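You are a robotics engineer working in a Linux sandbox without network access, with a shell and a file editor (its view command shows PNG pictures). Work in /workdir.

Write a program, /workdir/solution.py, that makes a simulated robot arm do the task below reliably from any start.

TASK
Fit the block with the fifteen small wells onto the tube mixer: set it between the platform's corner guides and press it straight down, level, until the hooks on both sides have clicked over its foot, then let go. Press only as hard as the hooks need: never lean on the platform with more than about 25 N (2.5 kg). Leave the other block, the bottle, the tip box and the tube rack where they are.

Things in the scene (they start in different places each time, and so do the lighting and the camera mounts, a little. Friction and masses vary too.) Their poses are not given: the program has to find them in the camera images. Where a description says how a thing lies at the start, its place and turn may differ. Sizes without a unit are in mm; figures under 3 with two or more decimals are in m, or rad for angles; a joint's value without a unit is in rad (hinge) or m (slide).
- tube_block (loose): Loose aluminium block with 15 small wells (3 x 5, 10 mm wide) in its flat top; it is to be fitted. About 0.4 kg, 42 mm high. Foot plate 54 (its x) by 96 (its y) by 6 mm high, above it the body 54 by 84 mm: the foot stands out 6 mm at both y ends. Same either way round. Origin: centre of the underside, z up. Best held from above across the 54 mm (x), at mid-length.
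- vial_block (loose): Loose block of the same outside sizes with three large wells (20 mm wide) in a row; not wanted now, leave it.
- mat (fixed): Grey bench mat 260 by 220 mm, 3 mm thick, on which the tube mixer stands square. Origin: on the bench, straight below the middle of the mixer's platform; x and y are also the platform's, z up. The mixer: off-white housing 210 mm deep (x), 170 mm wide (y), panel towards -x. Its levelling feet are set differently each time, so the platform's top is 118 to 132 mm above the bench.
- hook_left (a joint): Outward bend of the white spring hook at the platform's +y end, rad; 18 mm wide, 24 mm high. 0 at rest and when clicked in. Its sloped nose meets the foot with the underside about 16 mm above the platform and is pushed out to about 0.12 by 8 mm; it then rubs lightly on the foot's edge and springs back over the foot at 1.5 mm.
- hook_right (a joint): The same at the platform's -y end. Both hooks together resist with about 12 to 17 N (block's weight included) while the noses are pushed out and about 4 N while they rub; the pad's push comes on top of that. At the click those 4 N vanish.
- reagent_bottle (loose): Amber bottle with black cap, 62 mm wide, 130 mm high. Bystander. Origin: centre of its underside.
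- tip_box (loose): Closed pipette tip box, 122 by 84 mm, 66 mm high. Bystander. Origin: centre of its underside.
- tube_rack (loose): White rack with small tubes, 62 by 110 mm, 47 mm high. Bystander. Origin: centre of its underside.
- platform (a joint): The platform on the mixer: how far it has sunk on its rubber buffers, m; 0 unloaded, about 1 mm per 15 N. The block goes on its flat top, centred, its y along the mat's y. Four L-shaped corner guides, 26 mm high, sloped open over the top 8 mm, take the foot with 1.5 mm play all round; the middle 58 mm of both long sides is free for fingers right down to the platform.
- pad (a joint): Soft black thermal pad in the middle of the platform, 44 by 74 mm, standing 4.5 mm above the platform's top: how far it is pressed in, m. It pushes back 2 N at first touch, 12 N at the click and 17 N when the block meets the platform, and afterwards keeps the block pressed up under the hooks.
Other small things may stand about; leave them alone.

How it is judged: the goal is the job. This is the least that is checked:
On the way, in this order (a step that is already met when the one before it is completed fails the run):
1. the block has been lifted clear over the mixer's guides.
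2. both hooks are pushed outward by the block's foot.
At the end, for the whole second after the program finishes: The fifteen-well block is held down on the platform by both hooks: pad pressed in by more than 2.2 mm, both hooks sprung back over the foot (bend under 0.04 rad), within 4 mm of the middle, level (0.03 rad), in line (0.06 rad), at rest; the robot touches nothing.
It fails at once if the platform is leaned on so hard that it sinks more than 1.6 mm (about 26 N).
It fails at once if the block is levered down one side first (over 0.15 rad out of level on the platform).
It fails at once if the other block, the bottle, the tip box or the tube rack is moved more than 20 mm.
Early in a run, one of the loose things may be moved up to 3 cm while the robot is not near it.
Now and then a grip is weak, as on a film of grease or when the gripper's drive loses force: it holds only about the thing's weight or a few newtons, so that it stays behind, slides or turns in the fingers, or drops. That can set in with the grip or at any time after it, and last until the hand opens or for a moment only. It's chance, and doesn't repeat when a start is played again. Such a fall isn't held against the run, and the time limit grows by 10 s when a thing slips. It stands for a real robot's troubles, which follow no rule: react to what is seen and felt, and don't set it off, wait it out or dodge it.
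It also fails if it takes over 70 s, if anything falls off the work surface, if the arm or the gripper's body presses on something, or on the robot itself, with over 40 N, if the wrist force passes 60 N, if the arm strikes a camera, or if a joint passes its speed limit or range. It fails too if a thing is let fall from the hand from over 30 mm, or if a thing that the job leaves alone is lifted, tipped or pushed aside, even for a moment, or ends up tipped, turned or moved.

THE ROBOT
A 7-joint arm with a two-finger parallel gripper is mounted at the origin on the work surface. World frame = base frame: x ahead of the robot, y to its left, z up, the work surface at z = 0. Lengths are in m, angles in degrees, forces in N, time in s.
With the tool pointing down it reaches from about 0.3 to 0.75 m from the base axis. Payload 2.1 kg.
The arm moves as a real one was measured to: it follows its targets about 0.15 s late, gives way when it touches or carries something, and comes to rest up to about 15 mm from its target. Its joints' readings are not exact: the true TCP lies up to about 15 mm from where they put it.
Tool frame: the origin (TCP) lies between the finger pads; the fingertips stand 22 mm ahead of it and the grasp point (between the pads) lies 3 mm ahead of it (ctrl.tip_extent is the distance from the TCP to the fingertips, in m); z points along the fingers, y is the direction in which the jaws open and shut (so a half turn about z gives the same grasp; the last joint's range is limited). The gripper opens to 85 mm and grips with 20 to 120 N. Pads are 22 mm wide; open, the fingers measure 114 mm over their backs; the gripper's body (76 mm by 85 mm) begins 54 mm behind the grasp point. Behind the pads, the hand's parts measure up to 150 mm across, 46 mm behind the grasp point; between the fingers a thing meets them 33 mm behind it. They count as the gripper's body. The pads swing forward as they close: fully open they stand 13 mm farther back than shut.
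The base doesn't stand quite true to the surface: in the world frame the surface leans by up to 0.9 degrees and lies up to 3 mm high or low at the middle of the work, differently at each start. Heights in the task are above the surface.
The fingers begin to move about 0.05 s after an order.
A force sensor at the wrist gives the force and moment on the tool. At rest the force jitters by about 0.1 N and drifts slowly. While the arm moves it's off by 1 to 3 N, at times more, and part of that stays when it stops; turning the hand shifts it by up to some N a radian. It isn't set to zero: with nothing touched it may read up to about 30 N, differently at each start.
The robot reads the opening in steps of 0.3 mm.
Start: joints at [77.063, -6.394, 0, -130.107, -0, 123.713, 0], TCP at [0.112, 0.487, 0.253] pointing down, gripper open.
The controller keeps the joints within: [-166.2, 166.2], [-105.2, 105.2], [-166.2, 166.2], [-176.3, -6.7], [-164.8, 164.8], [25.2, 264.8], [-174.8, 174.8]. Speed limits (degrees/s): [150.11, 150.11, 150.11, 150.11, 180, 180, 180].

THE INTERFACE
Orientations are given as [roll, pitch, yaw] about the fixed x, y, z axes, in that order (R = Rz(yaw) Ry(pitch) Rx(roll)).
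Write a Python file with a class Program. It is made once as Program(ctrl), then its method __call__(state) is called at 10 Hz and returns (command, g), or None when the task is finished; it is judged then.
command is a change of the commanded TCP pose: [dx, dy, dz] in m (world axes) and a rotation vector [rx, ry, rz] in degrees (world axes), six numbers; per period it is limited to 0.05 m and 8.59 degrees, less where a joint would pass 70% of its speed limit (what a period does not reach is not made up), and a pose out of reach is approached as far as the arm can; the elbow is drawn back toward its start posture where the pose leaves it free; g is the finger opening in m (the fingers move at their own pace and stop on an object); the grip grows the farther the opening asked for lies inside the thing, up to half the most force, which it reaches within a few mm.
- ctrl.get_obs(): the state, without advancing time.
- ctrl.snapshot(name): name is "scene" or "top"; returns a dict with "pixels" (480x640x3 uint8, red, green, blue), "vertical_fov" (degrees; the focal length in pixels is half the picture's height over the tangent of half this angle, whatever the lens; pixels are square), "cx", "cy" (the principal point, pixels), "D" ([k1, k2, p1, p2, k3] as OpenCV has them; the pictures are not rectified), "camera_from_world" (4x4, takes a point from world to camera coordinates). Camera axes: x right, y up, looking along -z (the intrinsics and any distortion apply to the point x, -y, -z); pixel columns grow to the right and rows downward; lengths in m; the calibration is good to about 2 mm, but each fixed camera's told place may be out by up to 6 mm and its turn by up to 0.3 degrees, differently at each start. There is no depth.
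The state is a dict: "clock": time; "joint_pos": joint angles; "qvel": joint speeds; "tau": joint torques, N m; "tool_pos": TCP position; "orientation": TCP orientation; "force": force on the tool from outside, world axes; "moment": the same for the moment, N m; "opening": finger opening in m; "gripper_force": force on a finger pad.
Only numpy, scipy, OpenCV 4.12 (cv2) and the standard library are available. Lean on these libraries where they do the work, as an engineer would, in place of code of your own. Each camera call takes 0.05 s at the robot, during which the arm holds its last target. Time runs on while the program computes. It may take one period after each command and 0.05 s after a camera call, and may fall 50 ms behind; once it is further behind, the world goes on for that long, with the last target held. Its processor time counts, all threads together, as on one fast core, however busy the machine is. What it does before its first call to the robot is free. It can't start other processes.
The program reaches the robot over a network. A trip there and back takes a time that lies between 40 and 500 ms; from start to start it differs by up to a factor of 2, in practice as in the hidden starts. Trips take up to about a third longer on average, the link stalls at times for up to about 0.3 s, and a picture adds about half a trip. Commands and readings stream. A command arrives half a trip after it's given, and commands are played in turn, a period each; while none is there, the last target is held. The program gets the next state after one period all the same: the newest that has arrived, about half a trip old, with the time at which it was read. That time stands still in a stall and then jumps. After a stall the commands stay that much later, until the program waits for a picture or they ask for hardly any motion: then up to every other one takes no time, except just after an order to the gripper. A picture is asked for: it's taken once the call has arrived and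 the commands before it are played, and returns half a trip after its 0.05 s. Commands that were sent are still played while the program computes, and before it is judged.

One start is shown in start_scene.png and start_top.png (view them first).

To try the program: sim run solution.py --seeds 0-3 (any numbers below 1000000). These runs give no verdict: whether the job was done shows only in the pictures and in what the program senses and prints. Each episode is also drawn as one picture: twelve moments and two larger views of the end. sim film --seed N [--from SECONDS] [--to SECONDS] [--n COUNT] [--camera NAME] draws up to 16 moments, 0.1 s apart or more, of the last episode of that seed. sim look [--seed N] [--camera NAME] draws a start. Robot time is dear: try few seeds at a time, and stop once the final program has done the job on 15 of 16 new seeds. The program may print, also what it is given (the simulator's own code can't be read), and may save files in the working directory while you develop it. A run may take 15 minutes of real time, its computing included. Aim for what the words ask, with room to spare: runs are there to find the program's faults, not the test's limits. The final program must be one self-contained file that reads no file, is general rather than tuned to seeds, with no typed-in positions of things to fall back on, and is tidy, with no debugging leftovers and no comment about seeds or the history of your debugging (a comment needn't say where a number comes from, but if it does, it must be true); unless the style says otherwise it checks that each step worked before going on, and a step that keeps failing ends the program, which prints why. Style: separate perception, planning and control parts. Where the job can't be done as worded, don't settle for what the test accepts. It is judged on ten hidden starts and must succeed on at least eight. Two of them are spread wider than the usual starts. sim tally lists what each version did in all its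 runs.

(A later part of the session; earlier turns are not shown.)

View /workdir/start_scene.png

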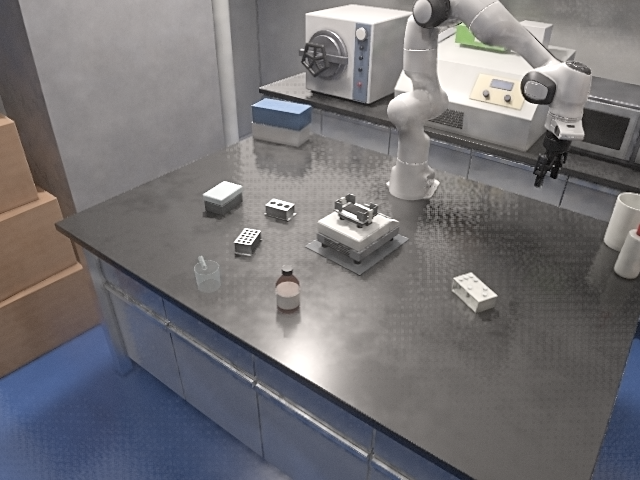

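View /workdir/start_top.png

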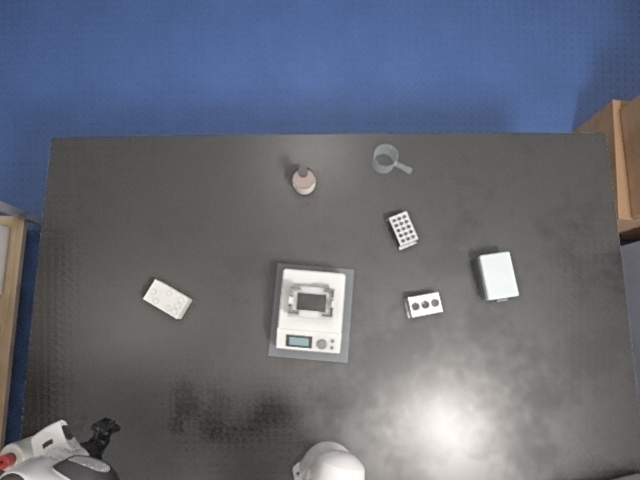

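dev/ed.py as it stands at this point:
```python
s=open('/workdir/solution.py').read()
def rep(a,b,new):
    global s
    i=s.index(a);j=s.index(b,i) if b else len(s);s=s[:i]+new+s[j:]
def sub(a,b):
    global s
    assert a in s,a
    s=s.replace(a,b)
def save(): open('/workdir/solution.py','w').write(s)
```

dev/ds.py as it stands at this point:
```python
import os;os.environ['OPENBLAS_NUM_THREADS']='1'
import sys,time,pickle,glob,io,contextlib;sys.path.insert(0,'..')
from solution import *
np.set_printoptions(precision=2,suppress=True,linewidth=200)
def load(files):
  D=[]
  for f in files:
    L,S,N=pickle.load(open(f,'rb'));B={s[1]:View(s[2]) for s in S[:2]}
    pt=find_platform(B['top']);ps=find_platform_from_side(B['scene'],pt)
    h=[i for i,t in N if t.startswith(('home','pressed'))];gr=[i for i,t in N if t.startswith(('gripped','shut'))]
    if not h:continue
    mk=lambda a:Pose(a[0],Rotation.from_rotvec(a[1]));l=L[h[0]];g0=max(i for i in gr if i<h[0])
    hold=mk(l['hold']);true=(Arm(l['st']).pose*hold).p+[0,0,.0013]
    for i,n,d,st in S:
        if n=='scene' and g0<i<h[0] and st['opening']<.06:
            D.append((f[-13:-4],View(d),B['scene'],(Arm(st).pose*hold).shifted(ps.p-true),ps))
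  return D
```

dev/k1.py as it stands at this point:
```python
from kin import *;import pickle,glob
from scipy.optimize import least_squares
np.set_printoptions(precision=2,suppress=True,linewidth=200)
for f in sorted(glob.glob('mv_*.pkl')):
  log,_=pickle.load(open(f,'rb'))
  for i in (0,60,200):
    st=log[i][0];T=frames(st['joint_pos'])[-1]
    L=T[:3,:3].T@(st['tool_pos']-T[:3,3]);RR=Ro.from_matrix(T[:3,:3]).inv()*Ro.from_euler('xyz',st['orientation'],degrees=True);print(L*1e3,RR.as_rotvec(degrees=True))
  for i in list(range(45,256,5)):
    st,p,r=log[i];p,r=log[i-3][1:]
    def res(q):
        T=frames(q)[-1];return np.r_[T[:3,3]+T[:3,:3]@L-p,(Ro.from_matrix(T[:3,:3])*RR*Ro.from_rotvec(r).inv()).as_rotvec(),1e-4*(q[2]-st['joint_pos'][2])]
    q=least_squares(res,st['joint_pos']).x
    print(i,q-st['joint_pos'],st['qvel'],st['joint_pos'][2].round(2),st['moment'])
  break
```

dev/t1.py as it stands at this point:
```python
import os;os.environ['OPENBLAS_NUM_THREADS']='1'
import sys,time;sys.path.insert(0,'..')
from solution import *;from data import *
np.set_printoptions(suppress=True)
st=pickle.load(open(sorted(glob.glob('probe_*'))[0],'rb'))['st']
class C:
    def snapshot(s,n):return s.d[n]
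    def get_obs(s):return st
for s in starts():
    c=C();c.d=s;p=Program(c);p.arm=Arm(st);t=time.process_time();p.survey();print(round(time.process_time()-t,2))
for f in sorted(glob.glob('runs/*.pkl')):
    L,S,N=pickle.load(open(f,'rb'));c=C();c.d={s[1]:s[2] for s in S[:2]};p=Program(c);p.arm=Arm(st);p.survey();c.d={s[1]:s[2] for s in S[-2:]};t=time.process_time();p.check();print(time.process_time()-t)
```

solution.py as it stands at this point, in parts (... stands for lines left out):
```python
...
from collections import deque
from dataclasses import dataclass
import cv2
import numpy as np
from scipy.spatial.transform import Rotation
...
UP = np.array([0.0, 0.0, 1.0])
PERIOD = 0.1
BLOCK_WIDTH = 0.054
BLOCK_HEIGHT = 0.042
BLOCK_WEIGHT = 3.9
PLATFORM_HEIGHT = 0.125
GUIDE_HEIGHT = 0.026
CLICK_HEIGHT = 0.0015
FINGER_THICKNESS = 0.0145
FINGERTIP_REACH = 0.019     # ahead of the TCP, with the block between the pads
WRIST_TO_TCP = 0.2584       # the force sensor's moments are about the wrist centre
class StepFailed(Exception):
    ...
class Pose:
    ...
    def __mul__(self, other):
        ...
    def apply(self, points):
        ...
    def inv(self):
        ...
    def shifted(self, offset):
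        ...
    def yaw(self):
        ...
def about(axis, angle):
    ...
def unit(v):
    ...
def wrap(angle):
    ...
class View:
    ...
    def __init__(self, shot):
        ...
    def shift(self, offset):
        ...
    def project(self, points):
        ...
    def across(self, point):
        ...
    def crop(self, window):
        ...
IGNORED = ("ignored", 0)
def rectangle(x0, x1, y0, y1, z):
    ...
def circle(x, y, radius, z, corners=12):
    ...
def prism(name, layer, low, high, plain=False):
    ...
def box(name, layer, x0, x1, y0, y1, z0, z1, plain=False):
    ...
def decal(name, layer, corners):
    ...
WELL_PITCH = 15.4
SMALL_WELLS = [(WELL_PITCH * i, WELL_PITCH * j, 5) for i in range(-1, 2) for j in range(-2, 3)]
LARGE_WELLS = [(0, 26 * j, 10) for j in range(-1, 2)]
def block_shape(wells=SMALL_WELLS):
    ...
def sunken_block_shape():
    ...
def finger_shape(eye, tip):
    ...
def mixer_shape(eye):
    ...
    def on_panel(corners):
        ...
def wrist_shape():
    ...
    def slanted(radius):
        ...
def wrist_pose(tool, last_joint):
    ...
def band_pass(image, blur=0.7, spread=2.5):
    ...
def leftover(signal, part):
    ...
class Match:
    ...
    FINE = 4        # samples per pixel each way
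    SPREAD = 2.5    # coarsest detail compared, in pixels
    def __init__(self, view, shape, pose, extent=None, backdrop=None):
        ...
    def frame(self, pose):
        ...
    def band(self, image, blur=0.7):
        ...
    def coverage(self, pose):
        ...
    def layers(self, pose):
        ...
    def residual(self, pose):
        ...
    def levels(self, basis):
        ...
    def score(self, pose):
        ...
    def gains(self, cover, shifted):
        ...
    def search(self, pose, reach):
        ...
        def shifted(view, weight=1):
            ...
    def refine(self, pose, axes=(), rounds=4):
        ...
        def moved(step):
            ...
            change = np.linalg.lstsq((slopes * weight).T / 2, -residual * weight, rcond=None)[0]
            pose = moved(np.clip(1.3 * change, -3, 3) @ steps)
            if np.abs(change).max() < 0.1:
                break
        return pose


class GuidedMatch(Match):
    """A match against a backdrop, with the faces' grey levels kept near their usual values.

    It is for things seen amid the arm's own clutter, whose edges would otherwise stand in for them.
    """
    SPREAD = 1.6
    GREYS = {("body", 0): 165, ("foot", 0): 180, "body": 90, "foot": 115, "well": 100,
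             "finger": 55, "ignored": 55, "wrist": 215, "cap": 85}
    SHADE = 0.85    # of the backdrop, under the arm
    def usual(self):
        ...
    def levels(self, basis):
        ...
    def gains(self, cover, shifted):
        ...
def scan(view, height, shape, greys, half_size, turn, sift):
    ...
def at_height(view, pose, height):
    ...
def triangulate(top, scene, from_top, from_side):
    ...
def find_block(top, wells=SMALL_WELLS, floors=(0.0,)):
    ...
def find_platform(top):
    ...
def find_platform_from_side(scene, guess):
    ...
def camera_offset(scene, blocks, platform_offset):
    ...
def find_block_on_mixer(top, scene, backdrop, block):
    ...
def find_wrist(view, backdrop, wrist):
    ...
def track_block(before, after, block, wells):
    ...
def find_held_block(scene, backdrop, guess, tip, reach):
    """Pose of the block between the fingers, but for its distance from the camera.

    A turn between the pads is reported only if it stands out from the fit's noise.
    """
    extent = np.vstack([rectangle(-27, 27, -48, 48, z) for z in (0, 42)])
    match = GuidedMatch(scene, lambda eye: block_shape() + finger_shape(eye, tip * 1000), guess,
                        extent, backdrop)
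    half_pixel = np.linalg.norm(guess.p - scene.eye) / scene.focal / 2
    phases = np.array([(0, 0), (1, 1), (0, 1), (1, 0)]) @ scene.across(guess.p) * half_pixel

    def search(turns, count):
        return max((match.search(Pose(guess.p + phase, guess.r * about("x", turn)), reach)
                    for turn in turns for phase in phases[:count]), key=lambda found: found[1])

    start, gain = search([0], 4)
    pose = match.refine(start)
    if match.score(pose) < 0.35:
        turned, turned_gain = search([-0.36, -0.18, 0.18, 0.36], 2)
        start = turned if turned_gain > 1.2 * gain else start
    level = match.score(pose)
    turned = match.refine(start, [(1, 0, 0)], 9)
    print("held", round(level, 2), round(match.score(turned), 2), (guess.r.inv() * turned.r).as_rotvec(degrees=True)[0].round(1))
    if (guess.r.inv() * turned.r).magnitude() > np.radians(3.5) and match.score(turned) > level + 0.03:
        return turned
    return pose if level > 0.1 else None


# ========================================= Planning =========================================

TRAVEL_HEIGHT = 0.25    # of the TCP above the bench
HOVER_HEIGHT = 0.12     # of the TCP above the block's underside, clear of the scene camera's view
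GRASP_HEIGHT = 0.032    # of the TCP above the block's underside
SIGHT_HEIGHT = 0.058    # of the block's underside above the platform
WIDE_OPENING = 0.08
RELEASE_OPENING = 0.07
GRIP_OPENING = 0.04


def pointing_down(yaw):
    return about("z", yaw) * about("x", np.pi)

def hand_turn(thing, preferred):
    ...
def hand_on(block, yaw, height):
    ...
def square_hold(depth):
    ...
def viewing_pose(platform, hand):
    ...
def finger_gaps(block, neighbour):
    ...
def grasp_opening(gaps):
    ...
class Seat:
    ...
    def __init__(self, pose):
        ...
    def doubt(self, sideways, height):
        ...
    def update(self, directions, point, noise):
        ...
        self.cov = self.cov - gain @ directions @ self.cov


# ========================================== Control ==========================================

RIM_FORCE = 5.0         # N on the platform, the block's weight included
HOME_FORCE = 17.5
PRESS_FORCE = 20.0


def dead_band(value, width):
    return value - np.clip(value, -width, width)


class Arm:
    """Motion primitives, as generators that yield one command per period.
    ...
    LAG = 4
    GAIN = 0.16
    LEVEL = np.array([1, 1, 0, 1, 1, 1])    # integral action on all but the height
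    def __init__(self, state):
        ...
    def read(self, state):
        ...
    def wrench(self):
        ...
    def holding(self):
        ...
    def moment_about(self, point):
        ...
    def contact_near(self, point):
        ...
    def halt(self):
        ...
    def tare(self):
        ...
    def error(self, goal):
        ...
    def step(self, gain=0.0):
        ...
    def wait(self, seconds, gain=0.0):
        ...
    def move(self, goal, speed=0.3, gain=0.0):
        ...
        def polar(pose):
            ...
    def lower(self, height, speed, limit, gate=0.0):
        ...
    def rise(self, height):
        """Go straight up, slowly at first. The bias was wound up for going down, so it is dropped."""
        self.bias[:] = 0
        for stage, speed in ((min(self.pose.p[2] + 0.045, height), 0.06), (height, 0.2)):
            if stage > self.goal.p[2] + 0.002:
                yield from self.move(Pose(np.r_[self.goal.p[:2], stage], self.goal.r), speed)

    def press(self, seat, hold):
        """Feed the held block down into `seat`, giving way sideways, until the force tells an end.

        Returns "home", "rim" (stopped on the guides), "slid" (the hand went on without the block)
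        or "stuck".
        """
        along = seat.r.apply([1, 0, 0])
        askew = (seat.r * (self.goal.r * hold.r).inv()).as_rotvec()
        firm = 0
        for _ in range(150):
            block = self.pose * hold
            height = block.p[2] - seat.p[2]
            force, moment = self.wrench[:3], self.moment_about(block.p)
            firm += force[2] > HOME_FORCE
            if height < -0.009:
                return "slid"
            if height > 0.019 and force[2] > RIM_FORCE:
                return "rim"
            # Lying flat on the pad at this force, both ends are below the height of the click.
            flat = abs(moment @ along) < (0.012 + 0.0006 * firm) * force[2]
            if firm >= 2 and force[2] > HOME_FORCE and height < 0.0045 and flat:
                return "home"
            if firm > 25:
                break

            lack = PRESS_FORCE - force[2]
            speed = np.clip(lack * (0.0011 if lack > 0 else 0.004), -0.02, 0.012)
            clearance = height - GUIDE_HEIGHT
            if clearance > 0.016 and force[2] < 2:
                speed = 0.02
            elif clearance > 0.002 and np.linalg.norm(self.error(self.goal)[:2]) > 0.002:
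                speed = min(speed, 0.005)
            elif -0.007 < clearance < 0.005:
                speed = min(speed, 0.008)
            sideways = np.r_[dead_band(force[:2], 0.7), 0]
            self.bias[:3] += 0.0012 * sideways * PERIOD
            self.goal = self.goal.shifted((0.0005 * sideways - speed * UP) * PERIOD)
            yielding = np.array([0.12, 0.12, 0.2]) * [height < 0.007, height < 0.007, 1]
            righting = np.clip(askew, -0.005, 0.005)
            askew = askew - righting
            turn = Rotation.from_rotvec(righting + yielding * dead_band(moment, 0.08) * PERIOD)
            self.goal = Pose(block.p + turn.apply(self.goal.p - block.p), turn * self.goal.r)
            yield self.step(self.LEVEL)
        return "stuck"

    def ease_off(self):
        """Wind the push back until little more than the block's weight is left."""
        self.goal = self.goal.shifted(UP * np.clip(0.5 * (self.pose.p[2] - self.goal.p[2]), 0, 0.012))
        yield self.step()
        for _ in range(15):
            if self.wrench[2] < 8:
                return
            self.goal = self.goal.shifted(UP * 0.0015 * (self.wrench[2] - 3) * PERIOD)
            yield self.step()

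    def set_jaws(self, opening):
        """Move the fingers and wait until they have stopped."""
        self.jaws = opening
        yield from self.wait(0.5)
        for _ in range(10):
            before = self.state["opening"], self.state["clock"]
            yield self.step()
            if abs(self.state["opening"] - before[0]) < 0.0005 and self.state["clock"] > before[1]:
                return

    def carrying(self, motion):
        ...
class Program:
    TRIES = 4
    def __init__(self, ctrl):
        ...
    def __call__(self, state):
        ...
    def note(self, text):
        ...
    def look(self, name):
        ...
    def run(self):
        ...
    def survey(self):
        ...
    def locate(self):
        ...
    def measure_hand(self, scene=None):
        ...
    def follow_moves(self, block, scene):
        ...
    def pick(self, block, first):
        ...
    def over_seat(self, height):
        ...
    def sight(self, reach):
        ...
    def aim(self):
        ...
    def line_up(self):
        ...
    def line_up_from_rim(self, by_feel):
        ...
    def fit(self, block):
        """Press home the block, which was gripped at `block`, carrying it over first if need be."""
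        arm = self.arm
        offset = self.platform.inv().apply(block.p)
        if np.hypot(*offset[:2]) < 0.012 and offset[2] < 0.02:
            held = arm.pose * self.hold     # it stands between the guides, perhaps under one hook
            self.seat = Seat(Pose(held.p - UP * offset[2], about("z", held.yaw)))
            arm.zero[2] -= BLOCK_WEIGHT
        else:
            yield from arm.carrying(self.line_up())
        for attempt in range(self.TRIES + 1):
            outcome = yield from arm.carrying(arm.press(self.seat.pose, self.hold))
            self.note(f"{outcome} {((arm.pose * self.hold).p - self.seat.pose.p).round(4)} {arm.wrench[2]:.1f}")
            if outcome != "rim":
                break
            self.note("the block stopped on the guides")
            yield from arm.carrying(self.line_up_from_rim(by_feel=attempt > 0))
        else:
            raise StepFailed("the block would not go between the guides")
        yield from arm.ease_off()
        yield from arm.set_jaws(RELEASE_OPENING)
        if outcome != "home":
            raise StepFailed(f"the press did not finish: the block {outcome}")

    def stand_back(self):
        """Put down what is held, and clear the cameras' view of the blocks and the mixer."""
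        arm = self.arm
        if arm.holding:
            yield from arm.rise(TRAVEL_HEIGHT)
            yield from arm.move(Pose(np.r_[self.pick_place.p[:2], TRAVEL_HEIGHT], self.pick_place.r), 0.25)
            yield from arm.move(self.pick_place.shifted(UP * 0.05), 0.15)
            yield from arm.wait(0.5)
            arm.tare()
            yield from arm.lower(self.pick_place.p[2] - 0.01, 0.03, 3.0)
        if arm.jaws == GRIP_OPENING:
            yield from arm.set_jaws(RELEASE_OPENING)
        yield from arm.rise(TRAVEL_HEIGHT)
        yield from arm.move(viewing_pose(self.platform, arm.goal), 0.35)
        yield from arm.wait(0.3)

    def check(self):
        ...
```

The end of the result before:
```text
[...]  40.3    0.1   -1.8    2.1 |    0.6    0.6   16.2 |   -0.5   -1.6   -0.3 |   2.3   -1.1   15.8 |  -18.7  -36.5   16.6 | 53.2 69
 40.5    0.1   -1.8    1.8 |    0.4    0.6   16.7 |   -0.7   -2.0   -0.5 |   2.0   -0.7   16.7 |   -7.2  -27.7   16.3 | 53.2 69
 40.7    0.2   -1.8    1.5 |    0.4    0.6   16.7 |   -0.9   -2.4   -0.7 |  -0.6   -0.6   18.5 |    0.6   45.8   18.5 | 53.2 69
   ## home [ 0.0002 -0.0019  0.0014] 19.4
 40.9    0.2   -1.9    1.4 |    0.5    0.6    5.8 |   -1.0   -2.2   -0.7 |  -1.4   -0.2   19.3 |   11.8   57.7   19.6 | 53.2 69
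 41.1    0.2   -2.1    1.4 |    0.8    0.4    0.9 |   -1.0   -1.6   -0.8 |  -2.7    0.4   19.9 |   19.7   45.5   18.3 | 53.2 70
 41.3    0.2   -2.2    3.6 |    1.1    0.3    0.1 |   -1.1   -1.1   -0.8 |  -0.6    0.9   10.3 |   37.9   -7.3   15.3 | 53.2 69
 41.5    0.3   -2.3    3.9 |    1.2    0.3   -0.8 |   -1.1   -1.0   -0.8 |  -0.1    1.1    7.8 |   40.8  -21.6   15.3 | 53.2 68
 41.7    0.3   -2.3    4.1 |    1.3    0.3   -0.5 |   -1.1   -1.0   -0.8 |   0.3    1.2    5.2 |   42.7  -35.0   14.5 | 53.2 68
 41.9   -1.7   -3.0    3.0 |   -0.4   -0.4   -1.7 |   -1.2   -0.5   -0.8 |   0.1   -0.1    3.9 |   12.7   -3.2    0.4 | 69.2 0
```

```bash
cd /workdir/dev; python3 - <<'E'
from ed import *
import ed,re
ed.s=re.sub(r'\n *print\("(block|side|on mixer|cap|like|track|held|platform|check)".*','',ed.s)
ed.s=re.sub(r'\n *self\.note\(f"(hand|sight|prior|\{outcome\}) .*','',ed.s)
sub("WIDE_OPENING = 0.08\n","WIDE_OPENING = 0.077\n")
sub("def press(self, seat, hold):","def press(self, seat, hold, extra):")
sub("firm += force[2] > HOME_FORCE","pressed = force[2] > HOME_FORCE + extra\n            firm += pressed")
sub("firm >= 2 and force[2] > HOME_FORCE and","firm >= 2 and pressed and")
sub("lack = PRESS_FORCE - force[2]","lack = PRESS_FORCE + extra - force[2]")
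rep("    def ease_off","    def set_jaws",'''    def unload(self, force, travel):
        """Wind the push back to `force`; returns False if the hand rises by `travel` before that."""
        start = self.pose.p[2]
        self.goal = self.goal.shifted(UP * np.clip(0.5 * (start - self.goal.p[2]), 0, 0.012))
        for _ in range(45):
            yield self.step()
            if self.pose.p[2] > start + travel:
                break
            if self.wrench[2] < force:
                return True
            speed = min(0.0014 * (self.wrench[2] - force + 3), 0.02)
            self.goal = self.goal.shifted(UP * speed * PERIOD)
        return False

''')
rep("        for attempt in range(self.TRIES + 1):","    def stand_back",'''        rims, extra = 0, 0.0
        for _ in range(self.TRIES + 1):
            outcome = yield from arm.carrying(arm.press(self.seat.pose, self.hold, extra))
            self.note(f"the press ended '{outcome}' at {arm.wrench[2]:.1f} N")
            if outcome == "rim":
                yield from arm.carrying(self.line_up_from_rim(by_feel=rims > 0))
                rims += 1
            elif outcome != "home":
                yield from arm.unload(2 * BLOCK_WEIGHT, 0.005)
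                yield from arm.set_jaws(RELEASE_OPENING)
                raise StepFailed("the block needs a fresh grip")
            elif (yield from self.hooks_hold()):
                yield from arm.set_jaws(RELEASE_OPENING)
                return
            else:
                extra = 1.5
        raise StepFailed("the block would not go home")

    def hooks_hold(self):
        """Tug gently: under the hooks the block can rise only by its play and the buffers' spring."""
        arm = self.arm
        start = arm.pose.p[2]
        held = yield from arm.carrying(arm.unload(-TUG_FORCE, 0.0055))
        self.note(f"the tug raised the hand by {1000 * (arm.pose.p[2] - start):.1f} mm: "
                  f"the hooks {'hold' if held else 'are in doubt'}")
        arm.goal = Pose(np.r_[arm.goal.p[:2], arm.pose.p[2]], arm.goal.r)
        return held

''')
sub("PRESS_FORCE = 20.0\n","PRESS_FORCE = 20.0\nTUG_FORCE = 6.0\n")
save()
E
cat ../solution.py
```

```text
"""Fit the fifteen-well block onto the tube mixer.

Perception  fits small 3D models of the blocks, the mixer and the wrist cap to the pictures.
Planning    chooses the viewing pose, the grasp and the hand's turn, and tracks the seat's place.
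Control     moves the soft, sticky arm under position and force feedback.
Program     strings the steps together, checks each one and retries those that fail.

Lengths are in m and angles in rad, except in the shape models, which are drawn in mm.
"""
from collections import deque
from dataclasses import dataclass

import cv2
import numpy as np
from scipy.spatial.transform import Rotation

cv2.setNumThreads(1)

UP = np.array([0.0, 0.0, 1.0])
PERIOD = 0.1

BLOCK_WIDTH = 0.054
BLOCK_HEIGHT = 0.042
BLOCK_WEIGHT = 3.9
PLATFORM_HEIGHT = 0.125
GUIDE_HEIGHT = 0.026
CLICK_HEIGHT = 0.0015
FINGER_THICKNESS = 0.0145
FINGERTIP_REACH = 0.019     # ahead of the TCP, with the block between the pads
WRIST_TO_TCP = 0.2584       # the force sensor's moments are about the wrist centre


class StepFailed(Exception):
    """A step did not have its intended effect."""


@dataclass
class Pose:
    p: np.ndarray
    r: Rotation

    def __mul__(self, other):
        return Pose(self.apply(other.p), self.r * other.r)

    def apply(self, points):
        return self.r.apply(points) + self.p

    def inv(self):
        return Pose(-self.r.inv().apply(self.p), self.r.inv())

    def shifted(self, offset):
        return Pose(self.p + offset, self.r)

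    @property
    def yaw(self):
        x = self.r.apply([1, 0, 0])
        return np.arctan2(x[1], x[0])


def about(axis, angle):
    return Rotation.from_euler(axis, angle)


def unit(v):
    return v / np.linalg.norm(v)


def wrap(angle):
    return (angle + np.pi) % (2 * np.pi) - np.pi


# ======================================== Perception ========================================

class View:
    """A grey picture with its calibration."""

    def __init__(self, shot):
        self.grey = cv2.cvtColor(shot["pixels"], cv2.COLOR_RGB2GRAY).astype(np.float32)
        self.focal = self.grey.shape[0] / 2 / np.tan(np.radians(shot["vertical_fov"]) / 2)
        self.centre = np.array([shot["cx"], shot["cy"]])
        self.lens = np.asarray(shot["D"], float)
        extrinsic = np.diag([1.0, -1, -1, 1]) @ shot["camera_from_world"]
        self.rot, self.trans = extrinsic[:3, :3], extrinsic[:3, 3]
        self.eye = -self.rot.T @ self.trans

    def shift(self, offset):
        """Correct the camera's told place by `offset`."""
        self.eye = self.eye + offset
        self.trans = -self.rot @ self.eye

    def project(self, points):
        """Pixel coordinates of world points (cv2.projectPoints is too slow for whole maps)."""
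        c = points @ self.rot.T + self.trans
        x, y = c[..., 0] / c[..., 2], c[..., 1] / c[..., 2]
        k1, k2, p1, p2, k3 = self.lens
        r = x * x + y * y
        gain = 1 + r * (k1 + r * (k2 + r * k3))
        u = x * gain + 2 * p1 * x * y + p2 * (r + 2 * x * x)
        v = y * gain + 2 * p2 * x * y + p1 * (r + 2 * y * y)
        return np.stack([u, v], -1) * self.focal + self.centre

    def across(self, point):
        """Two unit vectors square to the line of sight: the picture's right and down."""
        ray = unit(point - self.eye)
        right = unit(np.cross(self.rot[1], ray))
        return np.array([right, np.cross(ray, right)])

    def crop(self, window):
        x, y, w, h = window
        return cv2.getRectSubPix(self.grey, (w, h), (x + (w - 1) / 2, y + (h - 1) / 2))


# A shape is a list of convex parts (layer, faces), painted by rising layer and then from far to
# near. A face is (name, corners); faces of the same name share one unknown grey level, and those
# named IGNORED mark what is left out of the comparison.
IGNORED = ("ignored", 0)


def rectangle(x0, x1, y0, y1, z):
    (x0, x1), (y0, y1) = sorted((x0, x1)), sorted((y0, y1))
    return np.array([[x0, y0, z], [x1, y0, z], [x1, y1, z], [x0, y1, z]], float)


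def circle(x, y, radius, z, corners=12):
    a = np.arange(corners) * 2 * np.pi / corners
    return np.c_[x + radius * np.cos(a), y + radius * np.sin(a), np.full(corners, z)]


def prism(name, layer, low, high, plain=False):
    n = len(low)
    faces = [high] + [np.array([low[i], low[(i + 1) % n], high[(i + 1) % n], high[i]])
                      for i in range(n)]
    return layer, [((name, 0 if plain else i), face) for i, face in enumerate(faces)]


def box(name, layer, x0, x1, y0, y1, z0, z1, plain=False):
    return prism(name, layer, rectangle(x0, x1, y0, y1, z0), rectangle(x0, x1, y0, y1, z1), plain)


def decal(name, layer, corners):
    return layer, [(name, corners)]


WELL_PITCH = 15.4
SMALL_WELLS = [(WELL_PITCH * i, WELL_PITCH * j, 5) for i in range(-1, 2) for j in range(-2, 3)]
LARGE_WELLS = [(0, 26 * j, 10) for j in range(-1, 2)]


def block_shape(wells=SMALL_WELLS):
    parts = [box("foot", 10, -27, 27, -48, 48, 0, 6), box("body", 11, -27, 27, -42, 42, 6, 42)]
    return parts + [decal("well", 12, circle(x, y, r, 42)) for x, y, r in wells]


def sunken_block_shape():
    """A block whose lower half may be hidden by the guides."""
    layer, faces = box("ignored", 13, -27, 27, -42, 42, 0, 20, True)
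    return block_shape()[1:] + [(layer, faces[1:])]


def finger_shape(eye, tip):
    """The fingers on the block's sides, with their tips at height `tip`."""
    parts = [box("ignored", 8, -60, 20, -21, 21, 42, 110, True)]
    for s in (-1, 1):
        layer = 13 if s * eye[0] > 27 else 9
        parts += [box("finger", layer, s * 27, s * 35, -11, 11, tip, tip + 38, True),
                  prism("ignored", layer + 0.5, rectangle(s * 27, s * 45, -16, 16, tip + 34),
                        rectangle(s * 10, s * 70, -16, 16, tip + 90), True)]
    return parts


def mixer_shape(eye):
    """The mixer about the middle of its platform's top; undocumented sizes are from pictures."""
    def on_panel(corners):
        corners[:, 2] = -33 + (corners[:, 0] + 81) * 0.45
        return corners

    parts = [prism("panel", 0, rectangle(-124, -81, -83, 83, -53),
                   on_panel(rectangle(-124, -81, -83, 83, 0))),
             decal("bezel", 0.3, on_panel(rectangle(-121.6, -96, -17, 48.4, 0))),
             decal("display", 0.6, on_panel(rectangle(-117, -100.5, -10, 41, 0))),
             box("housing", 1, -81, 84.3, -83, 83, -39.5, -33),
             box("carrier", 2.5, -27, 27, -46.7, 46.7, -25.5, -5.2),
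             box("plate", 3, -38.5, 38.5, -56.5, 56.5, -5.2, 0),
             box("pad", 5, -22, 22, -37, 37, 0, 4.5)]
    for b in (-1, 1):
        end = 15 if b * eye[1] > 50 else 4
        for a in (-1, 1):
            side = 15 if a * eye[0] > 28 else 4
            long_leg = (a * 28.5, a * 34, b * 29.5, b * 55)
            short_leg = (a * 14.3, a * 34, b * 49.5, b * 55)
            parts += [prism("rubber", 2, circle(a * 20, b * 34, 8.7, -33),
                            circle(a * 20, b * 34, 8.7, -25), True),
                      box("guide", side, *long_leg, 0, 18),
                      box("guide", end, *short_leg, 0, 18),
                      prism(("side slope", a), side, rectangle(*long_leg, 18),
                            rectangle(a * 33.3, a * 34.1, b * 29.5, b * 55.1, 26)),
                      prism(("end slope", b), end, rectangle(*short_leg, 18),
                            rectangle(a * 14.3, a * 34.1, b * 54.3, b * 55.1, 26))]
        parts += [box("hook", end, -9, 9, b * 48, b * 56, -2.6 if end == 15 else 0, 8.7),
                  prism(("nose", b), end, rectangle(-9, 9, b * 44.8, b * 56, 8.7),
                        rectangle(-9, 9, b * 52, b * 56, 24))]
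        if end == 15:
            parts.append(box("rubber", 7, -10, 10, b * 48, b * 56, -15, -2.6, True))
    return parts


def wrist_shape():
    """The white wrist and its slanted dark cap, in the frame given by `wrist_pose`."""
    def slanted(radius):
        corners = circle(0, 0, radius, 65, 24)
        corners[:, 2] -= 0.22 * corners[:, 0]
        return corners

    neck = rectangle(-130, -10, -34, 34, 63)
    neck[[0, 3], 2] = 40
    return [prism("wrist", 0, rectangle(-130, -10, -44, 44, -20), neck, True),
            prism("wrist", 0, circle(0, 0, 44.7, -40, 24), circle(0, 0, 44.7, 28, 24), True),
            prism("wrist", 0, circle(0, 0, 44.7, 28, 24), slanted(35.1), True),
            decal("cap", 1, slanted(33.8))]


def wrist_pose(tool, last_joint):
    """Frame below the wrist's cap, z away from the hand and x outwards; offset as seen in trials."""
    wrist = tool * Pose(-UP * WRIST_TO_TCP, about("z", -last_joint) * about("x", np.pi))
    return wrist.shifted(wrist.r.apply([0.0048, -0.0066, 0.005]))


def band_pass(image, blur=0.7, spread=2.5):
    return cv2.GaussianBlur(image, (5, 5), blur) - cv2.GaussianBlur(image, (13, 13), spread)


def leftover(signal, part):
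    """Energy of each column of `signal` that the same column of `part` cannot account for."""
    return (signal ** 2).sum(0) - (signal * part).sum(0) ** 2 / ((part ** 2).sum(0) + 1e-6)


class Match:
    """Compares a shape with a picture; the grey levels of its faces are solved by least squares.

    Both are band-pass filtered, so that shading and shadows count for little. `backdrop` is an
    earlier view from the same camera that shows what lies behind the shape.
    """
    FINE = 4        # samples per pixel each way
    SPREAD = 2.5    # coarsest detail compared, in pixels

    def __init__(self, view, shape, pose, extent=None, backdrop=None):
        self.view, self.backdrop = view, backdrop
        eye = pose.inv().apply(view.eye) * 1000
        parts = shape(eye)
        parts.sort(key=lambda part: (part[0], -np.linalg.norm(part[1][0][1].mean(0) - eye)))
        faces = [face for _, part in parts for face in part]
        a, b, c = np.array([corners[:3] for _, corners in faces]).transpose(1, 0, 2)
        facing = np.einsum("ij,ij->i", np.cross(b - a, c - b), eye - a) > 0
        faces = [face for face, seen in zip(faces, facing) if seen]
        names = {}
        self.labels = [names.setdefault(name, len(names) + 1) for name, _ in faces]
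        self.count = len(names) + 1
        self.names = list(names)
        self.ignored = names.get(IGNORED)
        self.corners = np.vstack([corners for _, corners in faces]) / 1000
        self.cuts = np.cumsum([len(corners) for _, corners in faces])[:-1]
        self.extent = self.corners if extent is None else extent / 1000
        self.frame(pose)

    def frame(self, pose):
        """Put the compared window round the shape at `pose`."""
        pixels = self.view.project(pose.apply(self.extent)).astype(np.float32)
        x, y, w, h = cv2.boundingRect(pixels)
        self.window = (x - 3, y - 3, w + 6, h + 6)
        rows, cols = np.indices(((h + 6) * self.FINE, (w + 6) * self.FINE)) // self.FINE
        self.bins = (rows * (w + 6) + cols) * self.count
        self.mask = np.float32(1)
        if self.ignored:
            hidden = cv2.erode(self.coverage(pose)[..., self.ignored], np.ones((3, 3)))
            self.mask = 1 - cv2.GaussianBlur(hidden, (3, 3), 0).reshape(-1, 1)
        self.target = self.band(self.view.crop(self.window))[:, 0]

    def band(self, image, blur=0.7):
        """One column of filtered and masked pixels for each channel of `image`."""
        return band_pass(image, blur, self.SPREAD).reshape(image.shape[0] * image.shape[1], -1) * self.mask

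    def coverage(self, pose):
        """Share of each pixel covered by each face; channel 0 is what is left uncovered."""
        x, y, w, h = self.window
        fine = (self.view.project(pose.apply(self.corners)) - (x, y) + 0.5) * self.FINE - 0.5
        labels = np.zeros(self.bins.shape, np.uint8)
        for label, corners in zip(self.labels, np.split(np.int32(np.round(fine * 16)), self.cuts)):
            cv2.fillConvexPoly(labels, corners, label, cv2.LINE_8, 4)
        counts = np.bincount((self.bins + labels).ravel(), minlength=w * h * self.count)
        return counts.reshape(h, w, -1).astype(np.float32) / self.FINE ** 2

    def layers(self, pose):
        layers = self.coverage(pose)
        if self.backdrop is not None:
            layers = np.dstack([layers, layers[..., 0] * self.backdrop.crop(self.window) / 100])
        return layers

    def residual(self, pose):
        basis = self.band(self.layers(pose), 0.8).astype(float)
        return (self.target - basis @ self.levels(basis)) / self.target.std()

    def levels(self, basis):
        return np.linalg.solve(basis.T @ basis + 1e-3 * np.eye(basis.shape[1]), basis.T @ self.target)

    def score(self, pose):
        """Share of the detail not already in the backdrop that the shape explains."""
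        detail = self.target @ self.target
        if self.backdrop is not None:
            detail = leftover(self.target, self.band(self.backdrop.crop(self.window))[:, 0])
        return 1 - np.sum(self.residual(pose) ** 2) * self.target.var() / detail

    def gains(self, cover, shifted):
        """How well the shape fits at each shift; `shifted` gives a view's pixels at all of them."""
        basis = self.band(cover, 0.8)
        solver = np.linalg.solve(basis.T @ basis + 1e-3 * np.eye(self.count, dtype="f4"), basis.T)
        targets = shifted(self.view)
        rest = targets - basis @ (solver @ targets)
        if self.backdrop is None:
            return 1 - (rest ** 2).sum(0) / (targets ** 2).sum(0)
        behind = shifted(self.backdrop, cover[..., 0])
        return (leftover(targets, shifted(self.backdrop))
                - leftover(rest, behind - basis @ (solver @ behind)))

    def search(self, pose, reach):
        """The best pose among whole-pixel shifts of up to `reach` (right, down), and its gain."""
        self.frame(pose)
        pixel = np.linalg.norm(pose.p - self.view.eye) / self.view.focal
        nu, nv = np.ceil(np.array(reach) / pixel).astype(int)
        shifts = [(u, v) for u in range(-nu, nu + 1) for v in range(-nv, nv + 1)]
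        x, y, w, h = self.window

        def shifted(view, weight=1):
            return np.array([self.band(view.crop((x + u, y + v, w, h)) * weight)[:, 0]
                             for u, v in shifts]).T

        gains = self.gains(self.coverage(pose), shifted)
        offset = np.array(shifts[np.argmax(gains)]) * pixel @ self.view.across(pose.p)
        return pose.shifted(offset), gains.max()

    def refine(self, pose, axes=(), rounds=4):
        """Robust Gauss-Newton fit over the shifts across the line of sight and turns about `axes`.

        scipy's solvers stall on the rasterised shape, which needs finite steps of fixed size.
        """
        steps = [np.r_[v * 0.0008, 0, 0, 0] for v in self.view.across(pose.p)]
        steps = np.array(steps + [np.r_[0, 0, 0, np.asarray(axis) * 0.015] for axis in axes])

        def moved(step):
            return Pose(pose.p + step[:3], pose.r * Rotation.from_rotvec(step[3:]))

        self.frame(pose)
        for _ in range(rounds):
            residual = self.residual(pose)
< truncated lines 354-800 >
...  self.goal = self.goal.shifted((0.0005 * sideways - speed * UP) * PERIOD)
            yielding = np.array([0.12, 0.12, 0.2]) * [height < 0.007, height < 0.007, 1]
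            righting = np.clip(askew, -0.005, 0.005)
            askew = askew - righting
            turn = Rotation.from_rotvec(righting + yielding * dead_band(moment, 0.08) * PERIOD)
            self.goal = Pose(block.p + turn.apply(self.goal.p - block.p), turn * self.goal.r)
            yield self.step(self.LEVEL)
        return "stuck"

    def unload(self, force, travel):
        """Wind the push back to `force`; returns False if the hand rises by `travel` before that."""
        start = self.pose.p[2]
        self.goal = self.goal.shifted(UP * np.clip(0.5 * (start - self.goal.p[2]), 0, 0.012))
        for _ in range(45):
            yield self.step()
            if self.pose.p[2] > start + travel:
                break
            if self.wrench[2] < force:
                return True
            speed = min(0.0014 * (self.wrench[2] - force + 3), 0.02)
            self.goal = self.goal.shifted(UP * speed * PERIOD)
        return False

    def set_jaws(self, opening):
        """Move the fingers and wait until they have stopped."""
        self.jaws = opening
        yield from self.wait(0.5)
        for _ in range(10):
            before = self.state["opening"], self.state["clock"]
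            yield self.step()
            if abs(self.state["opening"] - before[0]) < 0.0005 and self.state["clock"] > before[1]:
                return

    def carrying(self, motion):
        """Run `motion`, breaking it off if the block leaves the fingers."""
        try:
            while self.holding:
                yield next(motion)
        except StopIteration as end:
            return end.value
        raise StepFailed("the block has slipped out of the hand")


# ========================================== Program ==========================================

class Program:
    TRIES = 4

    def __init__(self, ctrl):
        self.ctrl = ctrl
        self.arm = None
        self.steps = self.run()
        self.scene_offset = np.zeros(3)     # correction to the scene camera's place
        self.nudge = np.zeros(3)            # correction to the grasp, learnt from bumps
        self.top = self.scene = None        # the first pictures, kept as backdrops
        self.platform = None                # triangulated
        self.platform_from_side = None      # as the scene camera sees it
        self.neighbour = None               # the other block
        self.hand_error = np.zeros(3)       # seen place of the hand less its reading
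        self.hold = None                    # the block in the tool's frame
        self.seat = None
        self.pick_place = None              # the hand's pose when it took the block from the bench

    def __call__(self, state):
        if self.arm is None:
            self.arm = Arm(state)
        self.arm.read(state)
        return next(self.steps, None)

    def note(self, text):
        print(f"{self.arm.state['clock']:5.1f} s: {text}")

    def look(self, name):
        view = View(self.ctrl.snapshot(name))
        if name == "scene":
            view.shift(self.scene_offset)
        self.arm.read(self.ctrl.get_obs())
        return view

    def run(self):
        try:
            block = self.survey()
        except StepFailed as failure:
            self.note(f"giving up: {failure}")
            return
        for attempt in range(self.TRIES):
            try:
                if attempt > 0:
                    block = self.locate()
                block = yield from self.pick(block, attempt == 0)
                yield from self.fit(block)
                yield from self.stand_back()
                self.check()
                self.note("the block is fitted")
                return
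            except StepFailed as failure:
                self.note(failure)
                yield from self.stand_back()
        self.note(f"giving up after {self.TRIES} tries")

    def survey(self):
        """Find the mixer and the blocks, and bring the two cameras into agreement."""
        self.scene, self.top = self.look("scene"), self.look("top")
        block, self.neighbour = find_block(self.top), find_block(self.top, LARGE_WELLS)
        if block is None:
            raise StepFailed("the fifteen-well block is not to be seen")
        from_top = find_platform(self.top)
        from_side = find_platform_from_side(self.scene, from_top)
        blocks = [pair for pair in ((block, SMALL_WELLS), (self.neighbour, LARGE_WELLS)) if pair[0]]
        self.scene_offset = camera_offset(self.scene, blocks, from_top.p - from_side.p)
        self.scene.shift(self.scene_offset)
        from_side = from_side.shifted(self.scene_offset)
        self.platform = triangulate(self.top, self.scene, from_top, from_side)
        across = self.scene.across(from_side.p)
        self.platform_from_side = self.platform.shifted(
            across.T @ across @ (from_side.p - self.platform.p))
        return block

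    def locate(self):
        """The block's pose, on the bench or on the mixer."""
        top = self.look("top")
        block = find_block(top, floors=(0.0, PLATFORM_HEIGHT))
        if block is None:
            raise StepFailed("no upright fifteen-well block is to be seen")
        if block.p[2] > BLOCK_HEIGHT:
            return find_block_on_mixer(top, self.look("scene"), self.scene, block)
        self.neighbour = find_block(top, LARGE_WELLS) or self.neighbour
        return block

    def measure_hand(self, scene=None):
        """Update the hand's error from the wrist cap; its height too if `scene` is given."""
        top = self.look("top")
        wrist = wrist_pose(self.arm.pose, np.radians(self.arm.state["joint_pos"][6]))
        guess = wrist.shifted(self.hand_error)
        seen = find_wrist(top, self.top, guess)
        if seen is None:
            return
        from_side = scene and find_wrist(scene, self.scene, seen)
        if from_side:
            seen = triangulate(top, scene, seen, from_side)
        self.hand_error = seen.p - wrist.p

    def follow_moves(self, block, scene):
        """The block's present pose, should either block have been moved since the first pictures."""
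        block = track_block(self.scene, scene, block, SMALL_WELLS)
        if block is None:
            raise StepFailed("the block is not where it was")
        if self.neighbour and np.linalg.norm(self.neighbour.p - block.p) < 0.16:
            moved = track_block(self.scene, scene, self.neighbour, LARGE_WELLS)
            self.neighbour = moved or self.neighbour
        return block

    def pick(self, block, first):
        """Grip the block, and return the pose it had."""
        arm = self.arm
        yaw = hand_turn(block, self.platform.yaw + np.pi / 2)
        on_bench = block.p[2] < BLOCK_HEIGHT
        arm.jaws = WIDE_OPENING
        hover = hand_on(block, yaw, HOVER_HEIGHT)
        yield from arm.move(Pose(np.r_[hover.p[:2], max(TRAVEL_HEIGHT, hover.p[2])], hover.r), 0.35)
        yield from arm.move(hover, 0.15)
        yield from arm.wait(0.5)
        scene = self.look("scene")
        self.measure_hand(scene)
        if first:
            block = self.follow_moves(block, scene)
        gaps = finger_gaps(block, self.neighbour if on_bench else None)
        arm.jaws = grasp_opening(gaps)

        target = block.shifted(self.nudge - self.hand_error)
        grasp = hand_on(target, yaw, GRASP_HEIGHT)
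        arm.tare()
        yield from arm.move(grasp.shifted(UP * 0.075), 0.06)
        yield from arm.wait(0.2)
        contact = yield from arm.lower(grasp.p[2], 0.03 if on_bench else 0.02, 4.5,
                                       gate=grasp.p[2] + BLOCK_HEIGHT - 0.012)
        if contact is not None:
            side = int(target.inv().apply(contact)[0] > 0)
            outwards = block.r.apply([2 * side - 1, 0, 0])
            if arm.pose.p[2] < grasp.p[2] + 0.012:
                self.nudge += UP * 0.012
            else:
                self.nudge += outwards * (-0.004 if gaps[side] < 0.045 else 0.006)
            raise StepFailed("a finger met something on the way down")
        yield from arm.set_jaws(GRIP_OPENING)
        if not arm.holding:
            raise StepFailed("the fingers did not close on the block")
        depth = target.inv().apply(arm.pose.p)[2] + self.nudge[2]
        self.hold = square_hold(depth)
        if on_bench:
            self.pick_place = arm.goal
        self.note("gripped")
        return block

    def over_seat(self, height):
        return self.seat.pose.shifted(UP * height) * self.hold.inv()

    def sight(self, reach):
        """Correct the seat from a picture of the held block; returns whether the block was seen."""
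        scene = self.look("scene")
        guess = (self.arm.pose * self.hold).shifted(self.platform_from_side.p - self.seat.pose.p)
        tip = self.hold.inv().p[2] - FINGERTIP_REACH
        found = find_held_block(scene, self.scene, guess, tip, reach)
        if found is None:
            self.note("the block is not to be made out in the hand")
            return False
        turn = self.hold.r * guess.r.inv() * found.r * self.hold.r.inv()
        self.hold = Pose(np.zeros(3), turn) * self.hold
        if (self.hold.r * square_hold(0).r.inv()).magnitude() > np.radians(25):
            raise StepFailed("the block has turned too far in the hand")
        held = self.arm.pose * self.hold
        self.seat.update(scene.across(found.p), held.p - (found.p - self.platform_from_side.p), 0.0009)
        return True

    def aim(self):
        """Sight the block over the platform, and again after levelling it if it has turned."""
        before = self.hold
        seen = self.sight((0.018, 0.03))
        if (before.r.inv() * self.hold.r).magnitude() > 0.01:
            self.note("the block has turned in the hand; levelling it")
            yield from self.arm.move(self.over_seat(SIGHT_HEIGHT), 0.05)
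            yield from self.arm.wait(0.8, Arm.LEVEL)
            self.seat.doubt(0.003, 0.003)
            seen = self.sight((0.012, 0.012))
        return seen

    def line_up(self):
        """Bring the block over the platform and measure from there where the seat is."""
        arm = self.arm
        yield from arm.rise(max(TRAVEL_HEIGHT, arm.pose.p[2] + 0.06))
        heading = about("z", hand_turn(self.platform, arm.goal.yaw) - np.pi / 2)
        self.seat = Seat(Pose(self.platform.p - self.hand_error, heading))
        yield from arm.move(self.over_seat(SIGHT_HEIGHT + 0.03), 0.25)
        yield from arm.move(self.over_seat(SIGHT_HEIGHT), 0.05)
        yield from arm.wait(0.4)
        self.measure_hand()
        self.seat = Seat(Pose(self.platform.p - self.hand_error, heading))
        yield from self.aim()
        yield from arm.move(self.over_seat(SIGHT_HEIGHT - 0.006), 0.03)
        arm.tare()

    def line_up_from_rim(self, by_feel):
        """Lift the block off the guides and aim anew; the touch has given their height.

        With `by_feel` it also makes sure of a step away from the guide that was met.
        """
        arm = self.arm
        held = arm.pose * self.hold
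        contact = held.inv().apply(arm.contact_near(held.p))
        away = held.r.apply(-np.sign(dead_band(contact, np.array([0.012, 0.024, 1]))))
        self.seat.doubt(0.005, 0.003)
        self.seat.update(UP[None], held.p - UP * (GUIDE_HEIGHT - 0.002), 0.002)
        arm.halt()
        yield from arm.rise(self.over_seat(SIGHT_HEIGHT).p[2])
        yield from arm.wait(0.4)
        seen = yield from self.aim()
        if by_feel and not seen:
            raise StepFailed("the block can be neither seen nor felt into the guides")
        if (by_feel or not seen) and away.any():
            away = unit(away)
            self.seat.pose = self.seat.pose.shifted(
                away * max(0.005 - away @ (self.seat.pose.p - held.p), 0))
        yield from arm.move(self.over_seat(SIGHT_HEIGHT - 0.006), 0.03)
        arm.tare()

    def fit(self, block):
        """Press home the block, which was gripped at `block`, carrying it over first if need be."""
        arm = self.arm
        offset = self.platform.inv().apply(block.p)
        if np.hypot(*offset[:2]) < 0.012 and offset[2] < 0.02:
            held = arm.pose * self.hold     # it stands between the guides, perhaps under one hook
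            self.seat = Seat(Pose(held.p - UP * offset[2], about("z", held.yaw)))
            arm.zero[2] -= BLOCK_WEIGHT
        else:
            yield from arm.carrying(self.line_up())
        rims, extra = 0, 0.0
        for _ in range(self.TRIES + 1):
            outcome = yield from arm.carrying(arm.press(self.seat.pose, self.hold, extra))
            self.note(f"the press ended '{outcome}' at {arm.wrench[2]:.1f} N")
            if outcome == "rim":
                yield from arm.carrying(self.line_up_from_rim(by_feel=rims > 0))
                rims += 1
            elif outcome != "home":
                yield from arm.unload(2 * BLOCK_WEIGHT, 0.005)
                yield from arm.set_jaws(RELEASE_OPENING)
                raise StepFailed("the block needs a fresh grip")
            elif (yield from self.hooks_hold()):
                yield from arm.set_jaws(RELEASE_OPENING)
                return
            else:
                extra = 1.5
        raise StepFailed("the block would not go home")

    def hooks_hold(self):
        """Tug gently: under the hooks the block can rise only by its play and the buffers' spring."""
        arm = self.arm
        start = arm.pose.p[2]
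        held = yield from arm.carrying(arm.unload(-TUG_FORCE, 0.0055))
        self.note(f"the tug raised the hand by {1000 * (arm.pose.p[2] - start):.1f} mm: "
                  f"the hooks {'hold' if held else 'are in doubt'}")
        arm.goal = Pose(np.r_[arm.goal.p[:2], arm.pose.p[2]], arm.goal.r)
        return held

    def stand_back(self):
        """Put down what is held, and clear the cameras' view of the blocks and the mixer."""
        arm = self.arm
        if arm.holding:
            yield from arm.rise(TRAVEL_HEIGHT)
            yield from arm.move(Pose(np.r_[self.pick_place.p[:2], TRAVEL_HEIGHT], self.pick_place.r), 0.25)
            yield from arm.move(self.pick_place.shifted(UP * 0.05), 0.15)
            yield from arm.wait(0.5)
            arm.tare()
            yield from arm.lower(self.pick_place.p[2] - 0.01, 0.03, 3.0)
        if arm.jaws == GRIP_OPENING:
            yield from arm.set_jaws(RELEASE_OPENING)
        yield from arm.rise(TRAVEL_HEIGHT)
        yield from arm.move(viewing_pose(self.platform, arm.goal), 0.35)
        yield from arm.wait(0.3)

    def check(self):
        block = self.locate()
        offset = self.platform.inv().apply(block.p)
        if np.hypot(*offset[:2]) > 0.004 or offset[2] > CLICK_HEIGHT + 0.003:
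            raise StepFailed("the block is not down on the platform")
```

```bash
cd /workdir/dev; cp ../solution.py before_lib.py; mv runs/* old/; python3 - <<'E'
from ed import *
sub("from scipy.spatial","from scipy.optimize import least_squares\nfrom scipy.spatial")
rep("        self.centre = np.array","    def across",'''        self.intrinsic = np.array([[self.focal, 0, shot["cx"]], [0, self.focal, shot["cy"]], [0, 0, 1]])
        self.lens = np.asarray(shot["D"], float)
        extrinsic = np.diag([1.0, -1, -1, 1]) @ shot["camera_from_world"]
        self.rot = extrinsic[:3, :3]
        self.eye = -self.rot.T @ extrinsic[:3, 3]

    def shift(self, offset):
        """Correct the camera's told place by `offset`."""
        self.eye = self.eye + offset

    def project(self, points):
        """Pixel coordinates of an array of world points."""
        local = (points.reshape(-1, 3) - self.eye) @ self.rot.T
        pixels, _ = cv2.projectPoints(local, np.zeros(3), np.zeros(3), self.intrinsic, self.lens)
        return pixels.reshape(*points.shape[:-1], 2)

''')
rep("    def refine(","class GuidedMatch",'''    def refine(self, pose, axes=(), rounds=6):
        """Robust fit over the shifts across the line of sight and the turns about `axes`."""
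        steps = [np.r_[v * 0.0008, 0, 0, 0] for v in self.view.across(pose.p)]
        steps = np.array(steps + [np.r_[0, 0, 0, np.asarray(axis) * 0.015] for axis in axes])

        def moved(x):
            step = x @ steps
            return Pose(pose.p + step[:3], pose.r * Rotation.from_rotvec(step[3:]))

        def residual(x):
            return self.residual(moved(x))

        def slopes(x):  # over whole steps, because the shape is rasterised
            return np.array([residual(x + d) - residual(x - d) for d in np.eye(len(x))]).T / 2

        self.frame(pose)
        return moved(least_squares(residual, np.zeros(len(steps)), slopes, loss="soft_l1",
                                   f_scale=0.5, x_scale=3.0, ftol=1e-4, max_nfev=rounds).x)


''')
sub("[UP], 6)","[UP], 8)");sub("[(1, 0, 0)], 9)","[(1, 0, 0)], 12)")
save()
E
cat > cmp.py <<'E'
import os;os.environ['OPENBLAS_NUM_THREADS']='1'
import sys,pickle,glob,time,numpy as np;sys.path.insert(0,'..')
import solution as A,before_lib as B
from ds import load
np.set_printoptions(precision=1,suppress=True,linewidth=200)
class C:
    def snapshot(s,n):return s.d[n]
    def get_obs(s):return s.st
def job(f):
  o=[]
  for M in(A,B):
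    L,S,N=pickle.load(open(f,'rb'));c=C();c.st=L[0]['st'];c.d={s[1]:s[2] for s in S[:2]};p=M.Program(c);p.arm=M.Arm(c.st);t=time.process_time();b=p.survey();t=time.process_time()-t
    c.d={s[1]:s[2] for s in S[-2:]}
    try:e=p.platform.inv().apply(p.locate().p)
    except Exception:e=np.zeros(3)
    o.append(np.r_[b.p[:2]*1e3,b.yaw*57.3,p.platform.p*1e3,p.platform.yaw*57.3,p.platform_from_side.p*1e3-p.platform.p*1e3,e*1e3,t])
  return o
def held(a):
  i,t=a;name,v,b,g,ps=D[i];out=[]
  for M in(A,B):
    rng=np.random.default_rng(i);g2=M.Pose(g.p+rng.normal(0,.004,3),g.r*M.about('x',np.radians(t)));p=M.find_held_block(v,b,g2,.013,(.018,.03))
    out.append(np.r_[v.across(g.p)@(p.p-g.p)*1e3,np.degrees((p.r.inv()*g.r).magnitude())] if p else np.full(3,np.nan))
  return out
from multiprocessing import Pool
F=sorted(glob.glob('old/*'));R=np.array(Pool(4).map(job,F));print('max diff',abs(R[:,0]-R[:,1]).max(0),'time',R[:,:,-1].mean(0));print('check',R[:,:,-4:-1].mean(0),R[:,:,-4:-1].std(0))
D=load([f for f in F if f<'old/2170'])
for t in(0,8,-14):
    H=np.array(Pool(4).map(held,[(i,t) for i in range(len(D))]));print(t,'mean',np.nanmean(H,0).ravel(),'max',np.nanmax(abs(H),0).ravel(),np.isnan(H).sum(0).ravel())
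E
python3 cmp.py
```

```text
max diff [0.1 0.1 0.3 0.1 0.1 0.2 0.2 0.1 0.2 0.  0.1 0.1 0.4 0.4] time [1.2 0.9]
check [[0.3 0.2 1.7]
 [0.3 0.3 1.6]] [[1.1 0.8 0.7]
 [1.  0.8 0.7]]
0 mean [ 0.1 -0.2  0.   0.1 -0.2  0. ] max [1.  2.6 0.  1.1 2.6 0. ] [0 0 0 0 0 0]
8 mean [-0.5 -0.6  1.4 -0.4 -0.4  1.4] max [15.1 11.6  8.  13.7  9.1  8. ] [0 0 0 0 0 0]
-14 mean [ 0.1 -0.4  0.8  0.1 -0.4  0.9] max [1.7 2.6 2.  1.7 3.  2.4] [0 0 0 0 0 0]
```

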